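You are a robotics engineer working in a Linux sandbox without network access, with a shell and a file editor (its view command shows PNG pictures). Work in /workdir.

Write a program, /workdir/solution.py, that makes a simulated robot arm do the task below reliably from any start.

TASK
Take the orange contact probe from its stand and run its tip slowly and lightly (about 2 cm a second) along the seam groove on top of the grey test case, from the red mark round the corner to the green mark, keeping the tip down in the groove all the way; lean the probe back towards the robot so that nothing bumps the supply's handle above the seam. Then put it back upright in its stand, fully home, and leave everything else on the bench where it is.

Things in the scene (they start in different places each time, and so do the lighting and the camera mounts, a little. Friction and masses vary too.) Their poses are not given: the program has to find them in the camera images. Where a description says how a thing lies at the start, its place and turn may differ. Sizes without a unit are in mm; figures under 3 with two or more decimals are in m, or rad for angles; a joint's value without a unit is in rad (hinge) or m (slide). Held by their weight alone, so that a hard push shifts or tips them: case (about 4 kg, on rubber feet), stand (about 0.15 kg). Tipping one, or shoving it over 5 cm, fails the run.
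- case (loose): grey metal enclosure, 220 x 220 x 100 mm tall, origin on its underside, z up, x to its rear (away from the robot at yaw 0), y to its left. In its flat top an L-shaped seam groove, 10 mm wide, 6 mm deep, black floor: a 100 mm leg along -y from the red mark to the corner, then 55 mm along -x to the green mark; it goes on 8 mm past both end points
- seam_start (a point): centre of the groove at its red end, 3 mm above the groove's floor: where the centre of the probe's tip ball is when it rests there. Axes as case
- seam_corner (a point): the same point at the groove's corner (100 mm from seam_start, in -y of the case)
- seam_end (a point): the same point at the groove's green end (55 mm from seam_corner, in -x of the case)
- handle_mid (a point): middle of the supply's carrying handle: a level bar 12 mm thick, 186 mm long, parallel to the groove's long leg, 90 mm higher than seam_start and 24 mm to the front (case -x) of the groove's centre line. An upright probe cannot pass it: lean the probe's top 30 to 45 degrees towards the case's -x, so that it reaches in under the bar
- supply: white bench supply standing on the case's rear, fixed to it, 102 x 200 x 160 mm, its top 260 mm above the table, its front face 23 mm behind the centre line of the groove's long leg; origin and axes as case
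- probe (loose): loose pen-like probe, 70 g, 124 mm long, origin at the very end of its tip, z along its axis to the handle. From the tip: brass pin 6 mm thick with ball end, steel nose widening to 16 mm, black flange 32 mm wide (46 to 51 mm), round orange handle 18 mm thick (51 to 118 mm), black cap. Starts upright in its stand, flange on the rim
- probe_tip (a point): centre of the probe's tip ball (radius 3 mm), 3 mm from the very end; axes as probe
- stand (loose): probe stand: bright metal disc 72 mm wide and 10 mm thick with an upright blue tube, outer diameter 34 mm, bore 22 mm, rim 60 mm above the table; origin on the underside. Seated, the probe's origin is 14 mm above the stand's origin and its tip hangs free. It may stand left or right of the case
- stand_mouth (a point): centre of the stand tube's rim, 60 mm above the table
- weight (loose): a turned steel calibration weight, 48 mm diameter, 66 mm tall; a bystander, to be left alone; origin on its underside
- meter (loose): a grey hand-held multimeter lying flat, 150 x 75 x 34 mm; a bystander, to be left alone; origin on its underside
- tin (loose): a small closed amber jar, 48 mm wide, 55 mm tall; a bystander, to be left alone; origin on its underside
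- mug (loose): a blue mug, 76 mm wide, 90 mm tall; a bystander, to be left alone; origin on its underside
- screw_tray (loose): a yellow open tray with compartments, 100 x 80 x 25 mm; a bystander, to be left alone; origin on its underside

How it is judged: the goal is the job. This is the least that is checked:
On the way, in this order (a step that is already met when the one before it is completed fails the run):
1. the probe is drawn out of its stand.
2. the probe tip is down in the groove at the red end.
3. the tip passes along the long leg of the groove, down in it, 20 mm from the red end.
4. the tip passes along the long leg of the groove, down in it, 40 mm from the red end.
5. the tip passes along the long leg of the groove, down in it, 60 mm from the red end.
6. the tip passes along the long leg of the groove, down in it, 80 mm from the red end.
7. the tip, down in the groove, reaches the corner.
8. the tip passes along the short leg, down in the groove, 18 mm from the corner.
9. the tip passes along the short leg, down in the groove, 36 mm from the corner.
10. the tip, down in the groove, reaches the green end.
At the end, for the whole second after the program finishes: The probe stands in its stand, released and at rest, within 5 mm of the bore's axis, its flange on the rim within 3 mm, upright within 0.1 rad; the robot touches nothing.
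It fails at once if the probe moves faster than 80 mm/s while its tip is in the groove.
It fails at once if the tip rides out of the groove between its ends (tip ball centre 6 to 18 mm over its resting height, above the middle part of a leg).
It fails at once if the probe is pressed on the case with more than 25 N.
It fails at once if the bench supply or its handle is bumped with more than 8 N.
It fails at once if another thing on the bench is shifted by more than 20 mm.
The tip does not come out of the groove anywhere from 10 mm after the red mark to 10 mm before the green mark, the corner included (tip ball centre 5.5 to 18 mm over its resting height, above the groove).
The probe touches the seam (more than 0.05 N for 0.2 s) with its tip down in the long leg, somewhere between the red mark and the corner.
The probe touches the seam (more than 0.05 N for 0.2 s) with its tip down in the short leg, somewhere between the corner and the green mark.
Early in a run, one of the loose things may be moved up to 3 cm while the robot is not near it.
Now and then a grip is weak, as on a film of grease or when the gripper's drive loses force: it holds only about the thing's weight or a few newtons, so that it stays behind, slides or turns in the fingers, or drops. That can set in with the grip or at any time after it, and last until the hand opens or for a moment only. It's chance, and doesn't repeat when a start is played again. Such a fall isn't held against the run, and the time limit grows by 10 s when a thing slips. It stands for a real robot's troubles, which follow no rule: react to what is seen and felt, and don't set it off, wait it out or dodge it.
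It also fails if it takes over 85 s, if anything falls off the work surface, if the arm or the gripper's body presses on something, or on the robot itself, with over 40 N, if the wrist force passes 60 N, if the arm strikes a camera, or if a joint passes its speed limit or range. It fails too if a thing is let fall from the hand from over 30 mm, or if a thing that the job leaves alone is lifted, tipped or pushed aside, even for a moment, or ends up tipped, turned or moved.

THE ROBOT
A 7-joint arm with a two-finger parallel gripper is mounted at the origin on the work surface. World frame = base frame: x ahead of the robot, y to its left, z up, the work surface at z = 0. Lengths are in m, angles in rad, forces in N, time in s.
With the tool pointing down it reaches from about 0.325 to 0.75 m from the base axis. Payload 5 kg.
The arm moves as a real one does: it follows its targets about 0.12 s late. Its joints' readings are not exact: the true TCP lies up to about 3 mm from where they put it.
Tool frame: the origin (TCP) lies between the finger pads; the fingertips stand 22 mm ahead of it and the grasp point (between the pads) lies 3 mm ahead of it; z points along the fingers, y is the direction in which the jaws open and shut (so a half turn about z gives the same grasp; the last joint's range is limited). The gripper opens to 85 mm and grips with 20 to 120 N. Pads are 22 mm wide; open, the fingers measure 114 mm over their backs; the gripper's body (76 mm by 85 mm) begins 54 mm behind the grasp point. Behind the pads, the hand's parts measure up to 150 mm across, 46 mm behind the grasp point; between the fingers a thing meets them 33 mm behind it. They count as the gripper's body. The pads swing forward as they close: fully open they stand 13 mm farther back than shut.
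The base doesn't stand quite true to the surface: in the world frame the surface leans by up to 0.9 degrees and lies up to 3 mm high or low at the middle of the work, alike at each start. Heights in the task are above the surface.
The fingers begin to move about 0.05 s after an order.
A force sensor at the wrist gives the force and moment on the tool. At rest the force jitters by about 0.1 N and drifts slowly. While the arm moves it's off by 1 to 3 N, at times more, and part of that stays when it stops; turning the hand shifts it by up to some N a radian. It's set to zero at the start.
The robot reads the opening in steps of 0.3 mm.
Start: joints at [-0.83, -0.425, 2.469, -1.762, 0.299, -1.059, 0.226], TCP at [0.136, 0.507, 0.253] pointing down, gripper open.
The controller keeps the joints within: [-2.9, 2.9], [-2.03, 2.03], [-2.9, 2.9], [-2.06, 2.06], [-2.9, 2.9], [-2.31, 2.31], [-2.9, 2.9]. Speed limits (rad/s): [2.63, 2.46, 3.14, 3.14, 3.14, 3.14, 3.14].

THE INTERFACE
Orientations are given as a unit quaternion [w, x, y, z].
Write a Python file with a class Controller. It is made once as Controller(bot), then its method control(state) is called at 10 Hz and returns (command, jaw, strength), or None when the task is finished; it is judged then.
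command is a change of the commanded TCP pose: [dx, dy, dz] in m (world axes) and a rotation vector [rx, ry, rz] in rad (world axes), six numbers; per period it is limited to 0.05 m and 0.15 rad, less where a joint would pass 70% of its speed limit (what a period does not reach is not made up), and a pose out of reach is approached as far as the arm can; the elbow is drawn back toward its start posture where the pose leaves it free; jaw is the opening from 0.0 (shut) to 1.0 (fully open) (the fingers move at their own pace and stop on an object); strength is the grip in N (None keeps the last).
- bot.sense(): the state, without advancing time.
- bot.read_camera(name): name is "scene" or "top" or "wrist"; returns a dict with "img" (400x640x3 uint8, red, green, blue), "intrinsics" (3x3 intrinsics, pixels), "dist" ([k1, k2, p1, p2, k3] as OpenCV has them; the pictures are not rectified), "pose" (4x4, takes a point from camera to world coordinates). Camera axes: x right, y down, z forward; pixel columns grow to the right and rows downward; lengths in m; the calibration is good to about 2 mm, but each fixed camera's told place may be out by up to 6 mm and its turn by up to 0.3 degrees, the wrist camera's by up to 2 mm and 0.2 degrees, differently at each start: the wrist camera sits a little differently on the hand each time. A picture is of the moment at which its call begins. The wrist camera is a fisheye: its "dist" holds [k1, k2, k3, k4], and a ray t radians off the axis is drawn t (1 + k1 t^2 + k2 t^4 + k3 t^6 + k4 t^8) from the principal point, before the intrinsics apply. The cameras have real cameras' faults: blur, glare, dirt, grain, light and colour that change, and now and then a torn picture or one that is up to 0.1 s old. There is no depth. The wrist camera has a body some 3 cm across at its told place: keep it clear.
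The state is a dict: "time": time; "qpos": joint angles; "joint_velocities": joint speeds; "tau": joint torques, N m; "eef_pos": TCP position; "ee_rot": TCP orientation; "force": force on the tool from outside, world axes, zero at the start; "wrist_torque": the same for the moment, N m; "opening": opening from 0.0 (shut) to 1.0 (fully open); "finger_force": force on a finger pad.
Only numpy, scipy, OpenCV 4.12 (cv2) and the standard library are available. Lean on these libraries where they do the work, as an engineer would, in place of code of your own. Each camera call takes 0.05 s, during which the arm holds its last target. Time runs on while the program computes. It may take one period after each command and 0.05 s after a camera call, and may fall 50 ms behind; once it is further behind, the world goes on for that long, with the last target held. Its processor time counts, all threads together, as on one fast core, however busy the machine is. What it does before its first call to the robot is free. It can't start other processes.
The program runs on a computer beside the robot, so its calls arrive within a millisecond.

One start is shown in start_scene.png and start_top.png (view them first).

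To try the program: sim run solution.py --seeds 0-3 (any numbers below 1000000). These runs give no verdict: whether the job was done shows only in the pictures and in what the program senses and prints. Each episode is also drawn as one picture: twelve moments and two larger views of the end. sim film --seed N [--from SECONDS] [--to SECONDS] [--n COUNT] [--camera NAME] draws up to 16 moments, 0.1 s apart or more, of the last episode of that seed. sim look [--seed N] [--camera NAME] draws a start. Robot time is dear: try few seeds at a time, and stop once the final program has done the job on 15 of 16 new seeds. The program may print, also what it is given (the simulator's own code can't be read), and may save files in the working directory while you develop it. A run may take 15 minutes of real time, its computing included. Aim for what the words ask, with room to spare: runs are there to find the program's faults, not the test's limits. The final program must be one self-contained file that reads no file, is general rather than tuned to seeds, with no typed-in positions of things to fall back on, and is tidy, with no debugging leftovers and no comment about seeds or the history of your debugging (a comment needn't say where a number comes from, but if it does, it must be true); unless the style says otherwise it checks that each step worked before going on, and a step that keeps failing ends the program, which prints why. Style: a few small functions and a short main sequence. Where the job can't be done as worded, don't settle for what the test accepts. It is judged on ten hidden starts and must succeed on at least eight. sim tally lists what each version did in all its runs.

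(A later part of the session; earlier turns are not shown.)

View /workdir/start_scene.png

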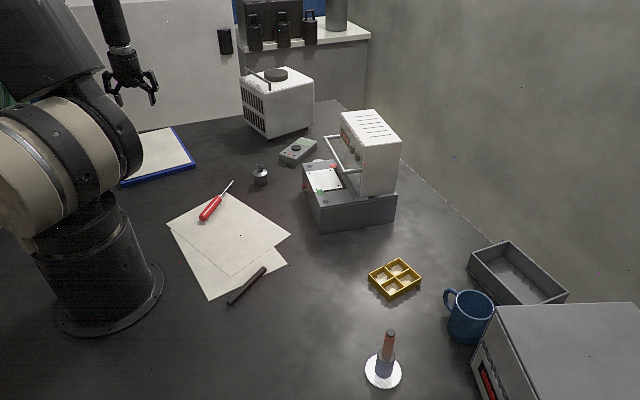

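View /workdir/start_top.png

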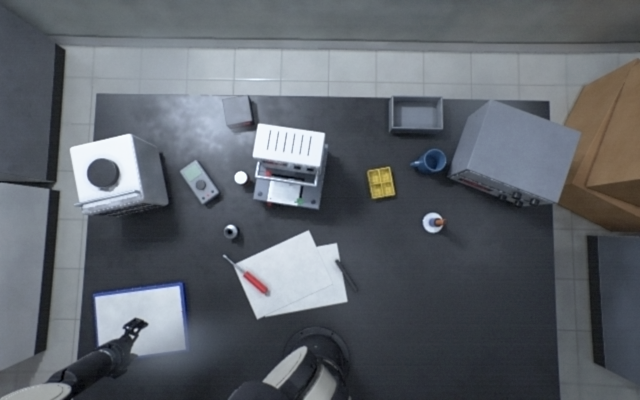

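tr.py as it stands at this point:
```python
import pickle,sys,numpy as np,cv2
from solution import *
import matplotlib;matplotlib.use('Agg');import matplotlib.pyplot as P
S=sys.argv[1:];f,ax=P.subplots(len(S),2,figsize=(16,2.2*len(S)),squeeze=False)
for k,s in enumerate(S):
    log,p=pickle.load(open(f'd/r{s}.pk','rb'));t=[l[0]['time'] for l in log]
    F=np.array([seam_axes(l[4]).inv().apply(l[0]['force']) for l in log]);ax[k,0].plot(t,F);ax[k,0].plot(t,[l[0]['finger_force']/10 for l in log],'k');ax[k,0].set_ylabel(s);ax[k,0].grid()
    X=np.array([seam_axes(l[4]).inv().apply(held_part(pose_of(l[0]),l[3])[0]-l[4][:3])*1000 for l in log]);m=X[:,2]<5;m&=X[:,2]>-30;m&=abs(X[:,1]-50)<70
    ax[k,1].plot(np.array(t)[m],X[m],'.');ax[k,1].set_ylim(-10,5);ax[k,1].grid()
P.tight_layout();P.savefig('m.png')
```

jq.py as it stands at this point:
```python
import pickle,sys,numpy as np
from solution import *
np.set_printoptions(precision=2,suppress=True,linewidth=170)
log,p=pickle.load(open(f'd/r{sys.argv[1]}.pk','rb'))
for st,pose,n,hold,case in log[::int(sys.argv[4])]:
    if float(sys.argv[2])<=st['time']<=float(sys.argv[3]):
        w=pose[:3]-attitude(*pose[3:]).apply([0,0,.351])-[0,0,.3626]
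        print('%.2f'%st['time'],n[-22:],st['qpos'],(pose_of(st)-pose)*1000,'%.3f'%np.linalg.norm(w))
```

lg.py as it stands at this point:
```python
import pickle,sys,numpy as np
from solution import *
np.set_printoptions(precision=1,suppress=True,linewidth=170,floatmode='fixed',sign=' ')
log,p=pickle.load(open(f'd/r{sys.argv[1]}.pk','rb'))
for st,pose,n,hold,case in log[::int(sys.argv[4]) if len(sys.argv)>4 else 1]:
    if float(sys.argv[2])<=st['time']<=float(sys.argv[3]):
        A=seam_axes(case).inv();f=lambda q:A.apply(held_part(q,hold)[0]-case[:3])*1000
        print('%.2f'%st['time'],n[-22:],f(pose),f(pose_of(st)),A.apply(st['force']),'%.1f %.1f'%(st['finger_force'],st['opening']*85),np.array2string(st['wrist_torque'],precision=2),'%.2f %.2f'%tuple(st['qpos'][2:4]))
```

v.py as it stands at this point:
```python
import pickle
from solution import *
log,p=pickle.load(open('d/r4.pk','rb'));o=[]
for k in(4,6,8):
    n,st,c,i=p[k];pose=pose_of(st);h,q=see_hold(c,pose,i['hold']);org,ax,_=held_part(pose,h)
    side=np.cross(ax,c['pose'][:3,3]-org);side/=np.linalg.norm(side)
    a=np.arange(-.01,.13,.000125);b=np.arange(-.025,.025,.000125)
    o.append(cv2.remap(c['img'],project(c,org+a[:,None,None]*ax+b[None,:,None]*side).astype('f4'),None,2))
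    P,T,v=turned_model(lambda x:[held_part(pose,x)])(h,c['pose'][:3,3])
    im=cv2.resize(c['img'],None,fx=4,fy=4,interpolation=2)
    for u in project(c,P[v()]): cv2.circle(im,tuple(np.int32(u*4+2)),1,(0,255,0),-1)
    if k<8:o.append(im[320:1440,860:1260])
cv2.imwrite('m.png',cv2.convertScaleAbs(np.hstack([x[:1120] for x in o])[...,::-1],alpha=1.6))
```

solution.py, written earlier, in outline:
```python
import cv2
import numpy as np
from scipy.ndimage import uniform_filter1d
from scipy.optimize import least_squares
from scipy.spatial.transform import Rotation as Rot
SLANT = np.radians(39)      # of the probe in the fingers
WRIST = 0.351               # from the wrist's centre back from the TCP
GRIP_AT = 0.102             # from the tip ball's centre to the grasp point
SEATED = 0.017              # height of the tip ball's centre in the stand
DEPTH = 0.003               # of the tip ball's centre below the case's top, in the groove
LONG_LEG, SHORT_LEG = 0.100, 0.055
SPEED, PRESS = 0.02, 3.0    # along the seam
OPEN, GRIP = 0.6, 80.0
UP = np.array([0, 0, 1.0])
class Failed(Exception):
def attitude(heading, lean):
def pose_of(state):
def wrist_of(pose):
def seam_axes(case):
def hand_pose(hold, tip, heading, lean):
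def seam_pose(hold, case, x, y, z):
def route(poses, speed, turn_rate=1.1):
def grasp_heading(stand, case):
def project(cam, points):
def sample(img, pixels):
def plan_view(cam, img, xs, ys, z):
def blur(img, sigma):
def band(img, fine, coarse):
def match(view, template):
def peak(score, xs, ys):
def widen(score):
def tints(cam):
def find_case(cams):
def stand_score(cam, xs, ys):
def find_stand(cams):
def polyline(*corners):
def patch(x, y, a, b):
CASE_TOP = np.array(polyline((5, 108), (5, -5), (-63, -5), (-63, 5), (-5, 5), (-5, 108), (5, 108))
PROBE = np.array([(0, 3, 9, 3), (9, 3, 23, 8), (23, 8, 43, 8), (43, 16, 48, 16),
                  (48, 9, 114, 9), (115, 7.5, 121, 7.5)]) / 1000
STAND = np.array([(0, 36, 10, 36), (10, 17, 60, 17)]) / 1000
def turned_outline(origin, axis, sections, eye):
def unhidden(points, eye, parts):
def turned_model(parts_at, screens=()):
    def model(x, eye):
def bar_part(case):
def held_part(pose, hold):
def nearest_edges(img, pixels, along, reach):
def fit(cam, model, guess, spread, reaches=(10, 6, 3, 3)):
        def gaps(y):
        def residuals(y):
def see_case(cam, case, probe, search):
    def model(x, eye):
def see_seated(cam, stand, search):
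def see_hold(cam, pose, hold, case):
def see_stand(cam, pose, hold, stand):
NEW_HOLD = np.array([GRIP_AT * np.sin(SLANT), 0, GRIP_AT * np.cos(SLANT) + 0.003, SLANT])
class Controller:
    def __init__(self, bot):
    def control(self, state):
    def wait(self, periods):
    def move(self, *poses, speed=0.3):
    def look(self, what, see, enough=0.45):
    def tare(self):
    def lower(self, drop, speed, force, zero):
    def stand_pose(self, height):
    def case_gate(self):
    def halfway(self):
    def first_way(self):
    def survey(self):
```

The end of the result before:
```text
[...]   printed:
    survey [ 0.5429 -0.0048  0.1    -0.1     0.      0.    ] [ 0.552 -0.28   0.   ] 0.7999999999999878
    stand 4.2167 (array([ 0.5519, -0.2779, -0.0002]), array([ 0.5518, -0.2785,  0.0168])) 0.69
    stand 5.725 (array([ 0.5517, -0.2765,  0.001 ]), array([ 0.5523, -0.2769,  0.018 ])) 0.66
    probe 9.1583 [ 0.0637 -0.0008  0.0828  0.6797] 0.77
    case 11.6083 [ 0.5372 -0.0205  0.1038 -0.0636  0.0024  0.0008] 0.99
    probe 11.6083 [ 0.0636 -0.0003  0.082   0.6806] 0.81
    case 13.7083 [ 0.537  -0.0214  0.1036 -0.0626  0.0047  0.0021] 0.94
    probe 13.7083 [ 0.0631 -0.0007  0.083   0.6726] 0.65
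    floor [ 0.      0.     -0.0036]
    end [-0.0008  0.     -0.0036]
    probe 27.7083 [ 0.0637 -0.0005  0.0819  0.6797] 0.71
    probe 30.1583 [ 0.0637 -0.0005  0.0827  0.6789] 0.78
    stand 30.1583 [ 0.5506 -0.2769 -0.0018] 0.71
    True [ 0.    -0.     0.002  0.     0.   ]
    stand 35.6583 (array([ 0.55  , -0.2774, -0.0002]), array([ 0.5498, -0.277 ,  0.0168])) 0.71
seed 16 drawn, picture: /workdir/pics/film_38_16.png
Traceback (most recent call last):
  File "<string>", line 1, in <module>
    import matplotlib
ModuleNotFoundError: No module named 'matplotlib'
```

```bash
cd /workdir; cat > tr.py <<'E'
import pickle,sys,numpy as np,cv2
from solution import *
rows=[]
for s in sys.argv[1:]:
    log,p=pickle.load(open(f'd/r{s}.pk','rb'));t=np.array([l[0]['time'] for l in log])
    F=np.array([np.r_[seam_axes(l[4]).inv().apply(l[0]['force']),l[0]['finger_force']/10,l[0]['opening']*8.5] for l in log])
    im=np.full((260,1800,3),255,'u1');sc=1780/max(t[-1],40)
    for v in range(-10,16,5): cv2.line(im,(0,160-v*10),(1800,160-v*10),(200,)*3)
    for k in range(0,100,5): cv2.putText(im,str(k),(int(k*sc),255),0,.4,(0,0,0))
    for f,c in zip(F.T,[(0,0,255),(0,160,0),(255,0,0),(0,0,0),(200,0,200)]): cv2.polylines(im,[np.int32(np.c_[t*sc,160-f*10])],False,c,1,16)
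    cv2.putText(im,s,(5,20),0,.7,(0,0,0),2);rows.append(im)
cv2.imwrite('m.png',np.vstack(rows))
E
python3 tr.py 18 11 6 1 9 16; python3 jq.py 1 29 35 2
```

View /workdir/m.png

```text
29.15 return_probe/move [-2.41 -0.71  2.62 -1.16  0.34 -1.43 -0.05] [ -18.27   32.44  -22.1  -117.62  102.62] 0.756
29.35 return_probe/move [-2.53 -0.82  2.66 -0.85  0.33 -1.68 -0.16] [ -23.86   48.98    0.06 -176.23  146.74] 0.805
29.55 return_probe/move [-2.67 -1.04  2.71 -0.42  0.3  -1.96 -0.27] [ -11.13   67.27    2.92 -180.74  127.54] 0.823
29.75 return_probe/move [-2.77 -1.2   2.85 -0.09  0.15 -2.18 -0.39] [   4.6    95.84   -3.72 -144.01  103.4 ] 0.813
29.95 return_probe/move [-2.86 -1.31  2.63  0.11  0.28 -2.26 -0.53] [  24.38  102.11   25.78 -145.21  100.36] 0.789
30.15 return_probe/move [-2.9  -1.36  2.87  0.15 -0.02 -2.3  -0.7 ] [  48.93  116.12   10.6  -150.78   82.19] 0.758
30.35 return_probe/move [-2.9  -1.35  2.89  0.13 -0.17 -2.31 -0.85] [  85.15  147.77   42.88 -153.25   64.43] 0.722
30.55 return_probe/move [-2.9  -1.37  2.9   0.12 -0.27 -2.31 -0.97] [ 125.14  179.98   60.5  -157.8    27.89] 0.680
30.75 return_probe/move [-2.9  -1.4   2.9   0.13 -0.37 -2.31 -1.08] [ 155.23  195.21   90.16 -146.9   -19.07] 0.646
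30.95 return_probe/move [-2.9  -1.46  2.9   0.17 -0.43 -2.31 -1.14] [ 170.68  198.94  103.94 -126.17  -58.45] 0.630
31.15 return_probe/move [-2.9  -1.52  2.9   0.22 -0.45 -2.31 -1.16] [ 173.46  198.12   90.86 -110.66  -86.48] 0.627
31.35 return_probe/move/wait [-2.9  -1.56  2.9   0.24 -0.45 -2.31 -1.15] [ 174.11  198.59   74.77 -110.6   -93.25] 0.627
31.55 return_probe/move [-2.9  -1.55  2.9   0.25 -0.45 -2.31 -1.15] [ 3.67  6.21  2.04 -2.94 -2.33] 0.784
31.75 return_probe/move [-2.9  -1.55  2.9   0.25 -0.45 -2.31 -1.15] [ 23.19  36.74  12.21 -15.28 -12.84] 0.762
31.95 return_probe/move [-2.9  -1.57  2.9   0.26 -0.45 -2.31 -1.16] [ 61.17  87.24  24.09 -32.73 -43.83] 0.723
32.15 return_probe/move [-2.9  -1.6   2.9   0.28 -0.47 -2.31 -1.18] [108.35 138.16  34.9  -46.84 -79.65] 0.681
32.35 return_probe/move [-2.9  -1.63  2.9   0.3  -0.48 -2.31 -1.2 ] [ 149.9   175.63   39.21  -54.27 -110.63] 0.647
32.55 return_probe/move [-2.9  -1.66  2.9   0.32 -0.48 -2.31 -1.22] [ 171.68  193.28   35.57  -53.45 -129.23] 0.630
32.75 return_probe/move/wait [-2.9  -1.67  2.9   0.33 -0.49 -2.31 -1.23] [ 174.6   195.7    30.21  -48.23 -134.23] 0.627
32.95 return_probe/move/wait [-2.9  -1.67  2.9   0.34 -0.49 -2.31 -1.23] [ 174.76  195.78   29.65  -46.6  -134.04] 0.627
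33.15 return_probe/move [-2.9  -1.67  2.9   0.34 -0.49 -2.31 -1.23] [ 11.97  19.37   2.51  -3.8  -11.26] 0.756
33.35 return_probe/move [-2.9  -1.67  2.9   0.34 -0.49 -2.31 -1.23] [ 42.06  62.66   8.31 -11.15 -37.45] 0.727
33.55 return_probe/move [-2.9  -1.68  2.9   0.33 -0.49 -2.31 -1.23] [ 89.23 119.23  15.27 -21.52 -77.31] 0.687
33.75 return_probe/move [-2.9  -1.68  2.9   0.33 -0.48 -2.31 -1.24] [ 135.95  165.95   19.67  -30.61 -112.3 ] 0.652
33.95 return_probe/move [-2.9  -1.68  2.9   0.32 -0.47 -2.31 -1.24] [ 163.84  190.87   20.72  -36.17 -131.18] 0.632
34.15 return_probe/move [-2.9  -1.68  2.9   0.31 -0.46 -2.31 -1.24] [ 170.15  197.09   19.9   -37.55 -134.13] 0.627
34.35 return_probe/move/wait [-2.9  -1.68  2.9   0.31 -0.46 -2.31 -1.24] [ 169.93  197.36   19.65  -37.44 -133.01] 0.627
34.55  [-2.9  -1.68  2.9   0.31 -0.46 -2.31 -1.24] [0. 0. 0. 0. 0.] 0.760
```

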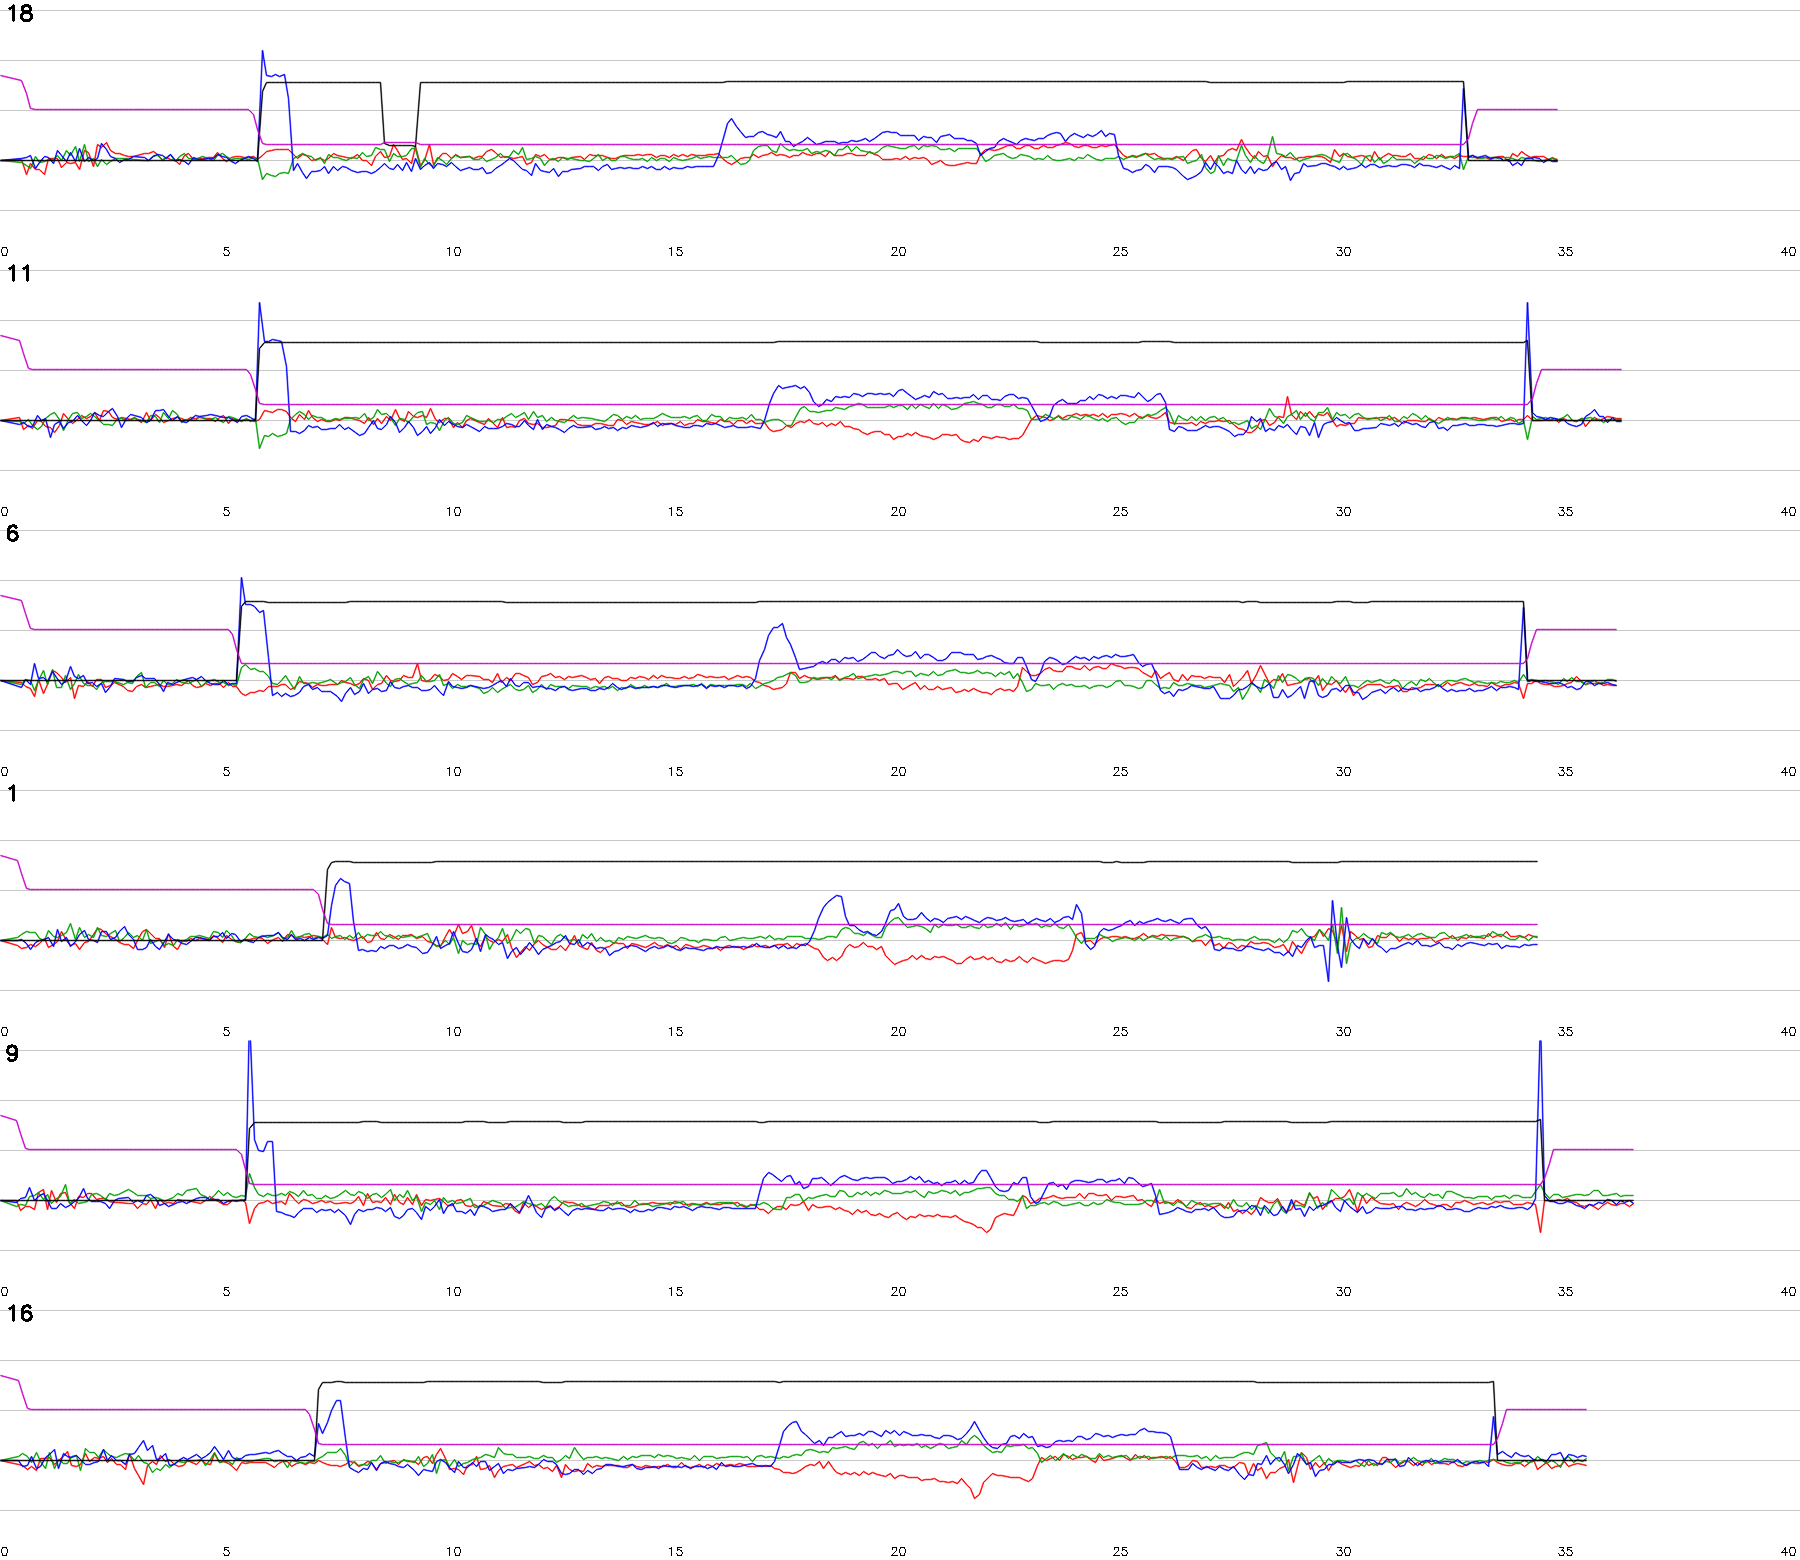

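```bash
cd /workdir; python3 lg.py 16 20.8 23.6; python3 jq.py 16 20.6 22.8 2;python3 lg.py 18 8.2 9.6; cat > v.py <<'E'
import pickle
from solution import *
o=[]
for s in(4,16,9,1):
    log,p=pickle.load(open(f'd/r{s}.pk','rb'))
    n,st,c,i=p[8];pose=pose_of(st);case=i['case'];hold=p[9][3]['hold']
    im=cv2.resize(c['img'],None,fx=4,fy=4,interpolation=2)
    for u in project(c,case[:3]+seam_axes(case).apply(CASE_TOP[:,0])): cv2.circle(im,tuple(np.int32(u*4+2)),1,(0,255,255),-1)
    P,T,v=turned_model(lambda x:[held_part(pose,x)])(hold,c['pose'][:3,3])
    for u in project(c,P[v()]): cv2.circle(im,tuple(np.int32(u*4+2)),1,(0,255,0),-1)
    o.append(im[200:680,600:2500])
cv2.imwrite('m.png',np.vstack(o)[...,::-1])
E
python3 v.py
```

View /workdir/m.png

```text
20.81 trace_seam [-0.0 42.0 -6.3] [ 0.0 46.5 -6.0] [-1.9  1.4  2.5] 78.3 15.7 [ 0.30  0.20  0.04] 2.42 -1.93
20.91 trace_seam [-0.1 40.0 -6.3] [ 0.0 44.5 -6.0] [-1.9  1.1  2.5] 78.3 15.7 [ 0.29  0.19  0.03] 2.42 -1.93
21.01 trace_seam [-0.1 38.0 -6.3] [ 0.0 42.5 -6.0] [-1.8  1.3  2.3] 78.3 15.7 [ 0.29  0.19  0.04] 2.42 -1.94
21.11 trace_seam [-0.1 36.0 -6.3] [-0.0 40.5 -6.0] [-2.1  1.6  2.2] 78.3 15.7 [ 0.30  0.19  0.02] 2.42 -1.94
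21.21 trace_seam [-0.1 34.0 -6.3] [-0.0 38.5 -6.0] [-2.2  1.6  2.4] 78.3 15.7 [ 0.31  0.21  0.04] 2.42 -1.94
21.31 trace_seam [-0.2 32.0 -6.3] [-0.1 36.5 -6.0] [-2.3  1.2  2.4] 78.3 15.7 [ 0.30  0.20  0.05] 2.42 -1.94
21.41 trace_seam [-0.2 30.0 -6.3] [-0.1 34.5 -6.0] [-2.1  1.2  2.3] 78.3 15.7 [ 0.32  0.21  0.03] 2.42 -1.94
21.51 trace_seam [-0.3 28.0 -6.3] [-0.1 32.5 -6.0] [-2.4  1.4  2.1] 78.3 15.7 [ 0.29  0.20  0.03] 2.42 -1.94
21.61 trace_seam [-0.3 26.0 -6.3] [-0.2 30.5 -6.0] [-1.8  1.9  2.2] 78.3 15.7 [ 0.29  0.19  0.03] 2.42 -1.94
21.71 trace_seam [-0.3 24.0 -6.3] [-0.1 28.6 -6.0] [-2.4  1.6  2.7] 78.3 15.7 [ 0.32  0.25  0.04] 2.43 -1.94
21.81 trace_seam [-0.4 22.0 -6.3] [-0.1 26.6 -6.0] [-2.9  2.2  3.2] 78.4 15.7 [ 0.41  0.36  0.05] 2.43 -1.94
21.91 trace_seam [-0.5 20.0 -6.2] [ 0.0 24.6 -6.0] [-3.8  2.5  3.9] 78.4 15.7 [ 0.50  0.49  0.06] 2.43 -1.94
22.01 trace_seam [-0.6 18.0 -6.2] [-0.0 22.6 -6.0] [-3.4  2.1  3.0] 78.4 15.7 [ 0.45  0.41  0.05] 2.43 -1.94
22.11 trace_seam [-0.7 16.0 -6.2] [-0.2 20.5 -5.9] [-2.2  1.4  2.2] 78.3 15.7 [ 0.29  0.24  0.03] 2.43 -1.94
22.21 trace_seam [-0.7 14.0 -6.2] [-0.3 18.5 -5.8] [-1.8  1.1  1.6] 78.2 15.7 [ 0.18  0.13  0.01] 2.43 -1.94
22.31 trace_seam [-0.7 12.0 -6.3] [-0.4 16.5 -5.9] [-1.4  0.7  1.3] 78.1 15.7 [ 0.16  0.08  0.01] 2.43 -1.94
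22.41 trace_seam [-0.7 10.0 -6.3] [-0.5 14.5 -5.9] [-1.5  0.9  1.2] 78.1 15.7 [ 0.17  0.08  0.02] 2.43 -1.94
22.51 trace_seam [-0.7  8.0 -6.4] [-0.6 12.5 -6.0] [-1.5  0.7  1.6] 78.1 15.7 [ 0.19  0.08  0.01] 2.43 -1.94
22.61 trace_seam [-0.7  6.0 -6.4] [-0.6 10.5 -6.0] [-1.7  1.4  1.6] 78.1 15.7 [ 0.23  0.11  0.02] 2.43 -1.94
22.71 trace_seam [-0.7  4.0 -6.4] [-0.7  8.5 -6.1] [-1.8  1.3  2.4] 78.1 15.7 [ 0.28  0.12  0.03] 2.43 -1.94
22.81 trace_seam [-0.8  2.0 -6.4] [-0.7  6.5 -6.1] [-1.8  1.4  2.5] 78.1 15.7 [ 0.28  0.14  0.01] 2.43 -1.94
22.91 trace_seam [-0.8 -0.0 -6.4] [-0.7  4.5 -6.1] [-1.8  1.5  2.2] 78.1 15.7 [ 0.30  0.17  0.05] 2.43 -1.94
23.01 trace_seam [-0.8  0.0 -6.4] [-0.7  2.5 -6.1] [-1.9  1.6  2.7] 78.1 15.7 [ 0.28  0.16  0.04] 2.43 -1.94
23.11 trace_seam [-0.8 -0.0 -6.4] [-0.7  0.7 -6.1] [-2.2  1.1  2.2] 78.1 15.7 [ 0.25  0.16  0.03] 2.43 -1.94
23.21 trace_seam [-2.8  0.0 -6.4] [-0.7 -0.2 -6.1] [-1.8  1.3  2.4] 78.2 15.7 [ 0.21  0.16 -0.01] 2.43 -1.94
23.31 trace_seam [-4.8  0.0 -6.5] [-1.0 -0.2 -6.1] [-0.6  0.7  1.3] 78.1 15.7 [ 0.08 -0.11 -0.01] 2.43 -1.94
23.41 trace_seam [-6.8  0.0 -6.5] [-2.6 -0.3 -6.2] [ 0.3 -0.2  1.5] 78.1 15.7 [-0.00 -0.24  0.00] 2.43 -1.94
23.51 trace_seam [-8.8  0.0 -6.6] [-4.6 -0.3 -6.3] [-0.1  0.1  1.3] 78.1 15.7 [-0.00 -0.26 -0.01] 2.43 -1.94
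20.61 trace_seam [-2.03 -0.53  2.42 -1.93  0.47 -0.9   0.21] [ 0.29  4.5   0.26 -0.03  0.59] 0.526
20.81 trace_seam [-2.03 -0.52  2.42 -1.93  0.47 -0.89  0.2 ] [ 0.31  4.5   0.26 -0.02  0.59] 0.525
21.01 trace_seam [-2.04 -0.52  2.42 -1.94  0.46 -0.89  0.2 ] [ 0.31  4.51  0.27 -0.    0.62] 0.525
21.21 trace_seam [-2.05 -0.52  2.42 -1.94  0.46 -0.89  0.19] [ 0.34  4.52  0.29 -0.01  0.63] 0.524
21.41 trace_seam [-2.06 -0.52  2.42 -1.94  0.46 -0.89  0.18] [0.35 4.5  0.27 0.   0.68] 0.524
21.61 trace_seam [-2.06 -0.52  2.42 -1.94  0.46 -0.89  0.18] [0.26 4.54 0.26 0.02 1.47] 0.524
21.81 trace_seam [-2.07 -0.52  2.43 -1.94  0.46 -0.89  0.17] [0.45 4.57 0.16 0.07 2.04] 0.524
22.01 trace_seam [-2.08 -0.52  2.43 -1.94  0.46 -0.89  0.16] [ 0.67  4.53  0.05 -0.04  2.54] 0.524
22.21 trace_seam [-2.09 -0.52  2.43 -1.94  0.45 -0.89  0.16] [ 0.51  4.47  0.28 -0.13  2.  ] 0.524
22.41 trace_seam [-2.1  -0.51  2.43 -1.94  0.45 -0.89  0.15] [ 0.37  4.48  0.38 -0.08  1.48] 0.524
22.61 trace_seam [-2.11 -0.51  2.43 -1.94  0.45 -0.89  0.14] [ 0.29  4.5   0.33 -0.01  1.16] 0.524
8.24 approach_seam/move [-144.5  432.8   36.8] [-160.1  453.7    8.8] [-0.0  0.4 -1.2] 78.0 15.7 [-0.21 -0.47 -0.03] 2.76 -0.86
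8.34 approach_seam/move [-132.3  413.9   52.2] [-155.3  447.5   21.2] [-0.5  0.5 -1.3] 78.0 15.7 [-0.20 -0.45 -0.03] 2.75 -0.86
8.44 approach_seam/move [-117.9  389.2   63.4] [-146.0  435.3   35.7] [ 0.3  1.2 -1.1] 77.9 15.7 [-0.18 -0.46 -0.06] 2.74 -0.86
8.54 approach_seam/move [-103.3  361.4   72.5] [-133.2  416.7   50.6] [ 0.8  1.1 -0.8] 77.9 15.7 [-0.16 -0.42 -0.04] 2.73 -0.87
8.64 approach_seam/move [-90.4 333.6  81.7] [-118.5  392.5   62.8] [ 0.3  1.1 -0.3] 16.0 17.3 [-0.17 -0.42 -0.05] 2.71 -0.89
8.74 approach_seam/move [-79.2 305.7  91.0] [-103.9  365.2   72.7] [ 0.3 -0.1 -0.9] 14.3 17.3 [-0.18 -0.43 -0.01] 2.70 -0.93
8.84 approach_seam/move [-69.6 278.1 100.5] [-91.0 337.0  82.1] [ 1.6  0.7 -1.0] 14.3 17.3 [-0.17 -0.42 -0.01] 2.68 -0.97
8.94 approach_seam/move [-61.6 250.6 110.0] [-80.0 309.0  91.6] [ 1.0  0.3 -0.4] 14.3 17.3 [-0.16 -0.38 -0.01] 2.67 -1.01
9.04 approach_seam/move [-55.3 223.4 117.1] [-70.2 281.3 101.0] [ 0.0  0.3 -1.0] 14.3 17.3 [-0.16 -0.37 -0.01] 2.66 -1.06
9.14 approach_seam/move [-50.9 196.4 121.8] [-61.9 253.7 110.2] [ 0.2  0.4 -0.2] 14.3 17.3 [-0.11 -0.34 -0.02] 2.64 -1.12
9.24 approach_seam/move [-48.2 169.9 123.9] [-55.0 225.7 117.5] [-0.4  1.1 -1.2] 14.2 17.3 [-0.12 -0.30 -0.01] 2.63 -1.18
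9.34 approach_seam/move [-47.4 144.1 123.6] [-50.1 197.9 122.4] [ 1.4  1.1  0.1] 14.0 17.3 [-0.11 -0.29 -0.01] 2.62 -1.25
9.44 approach_seam/move [-48.2 119.1 120.8] [-47.3 171.1 124.9] [-0.5 -0.8 -0.9] 78.0 15.7 [-0.11 -0.27 -0.02] 2.61 -1.33
9.54 approach_seam/move [-50.1  99.4 118.4] [-46.4 145.1 124.8] [-0.0  0.1 -0.5] 78.0 15.7 [-0.07 -0.25 -0.03] 2.60 -1.43
```

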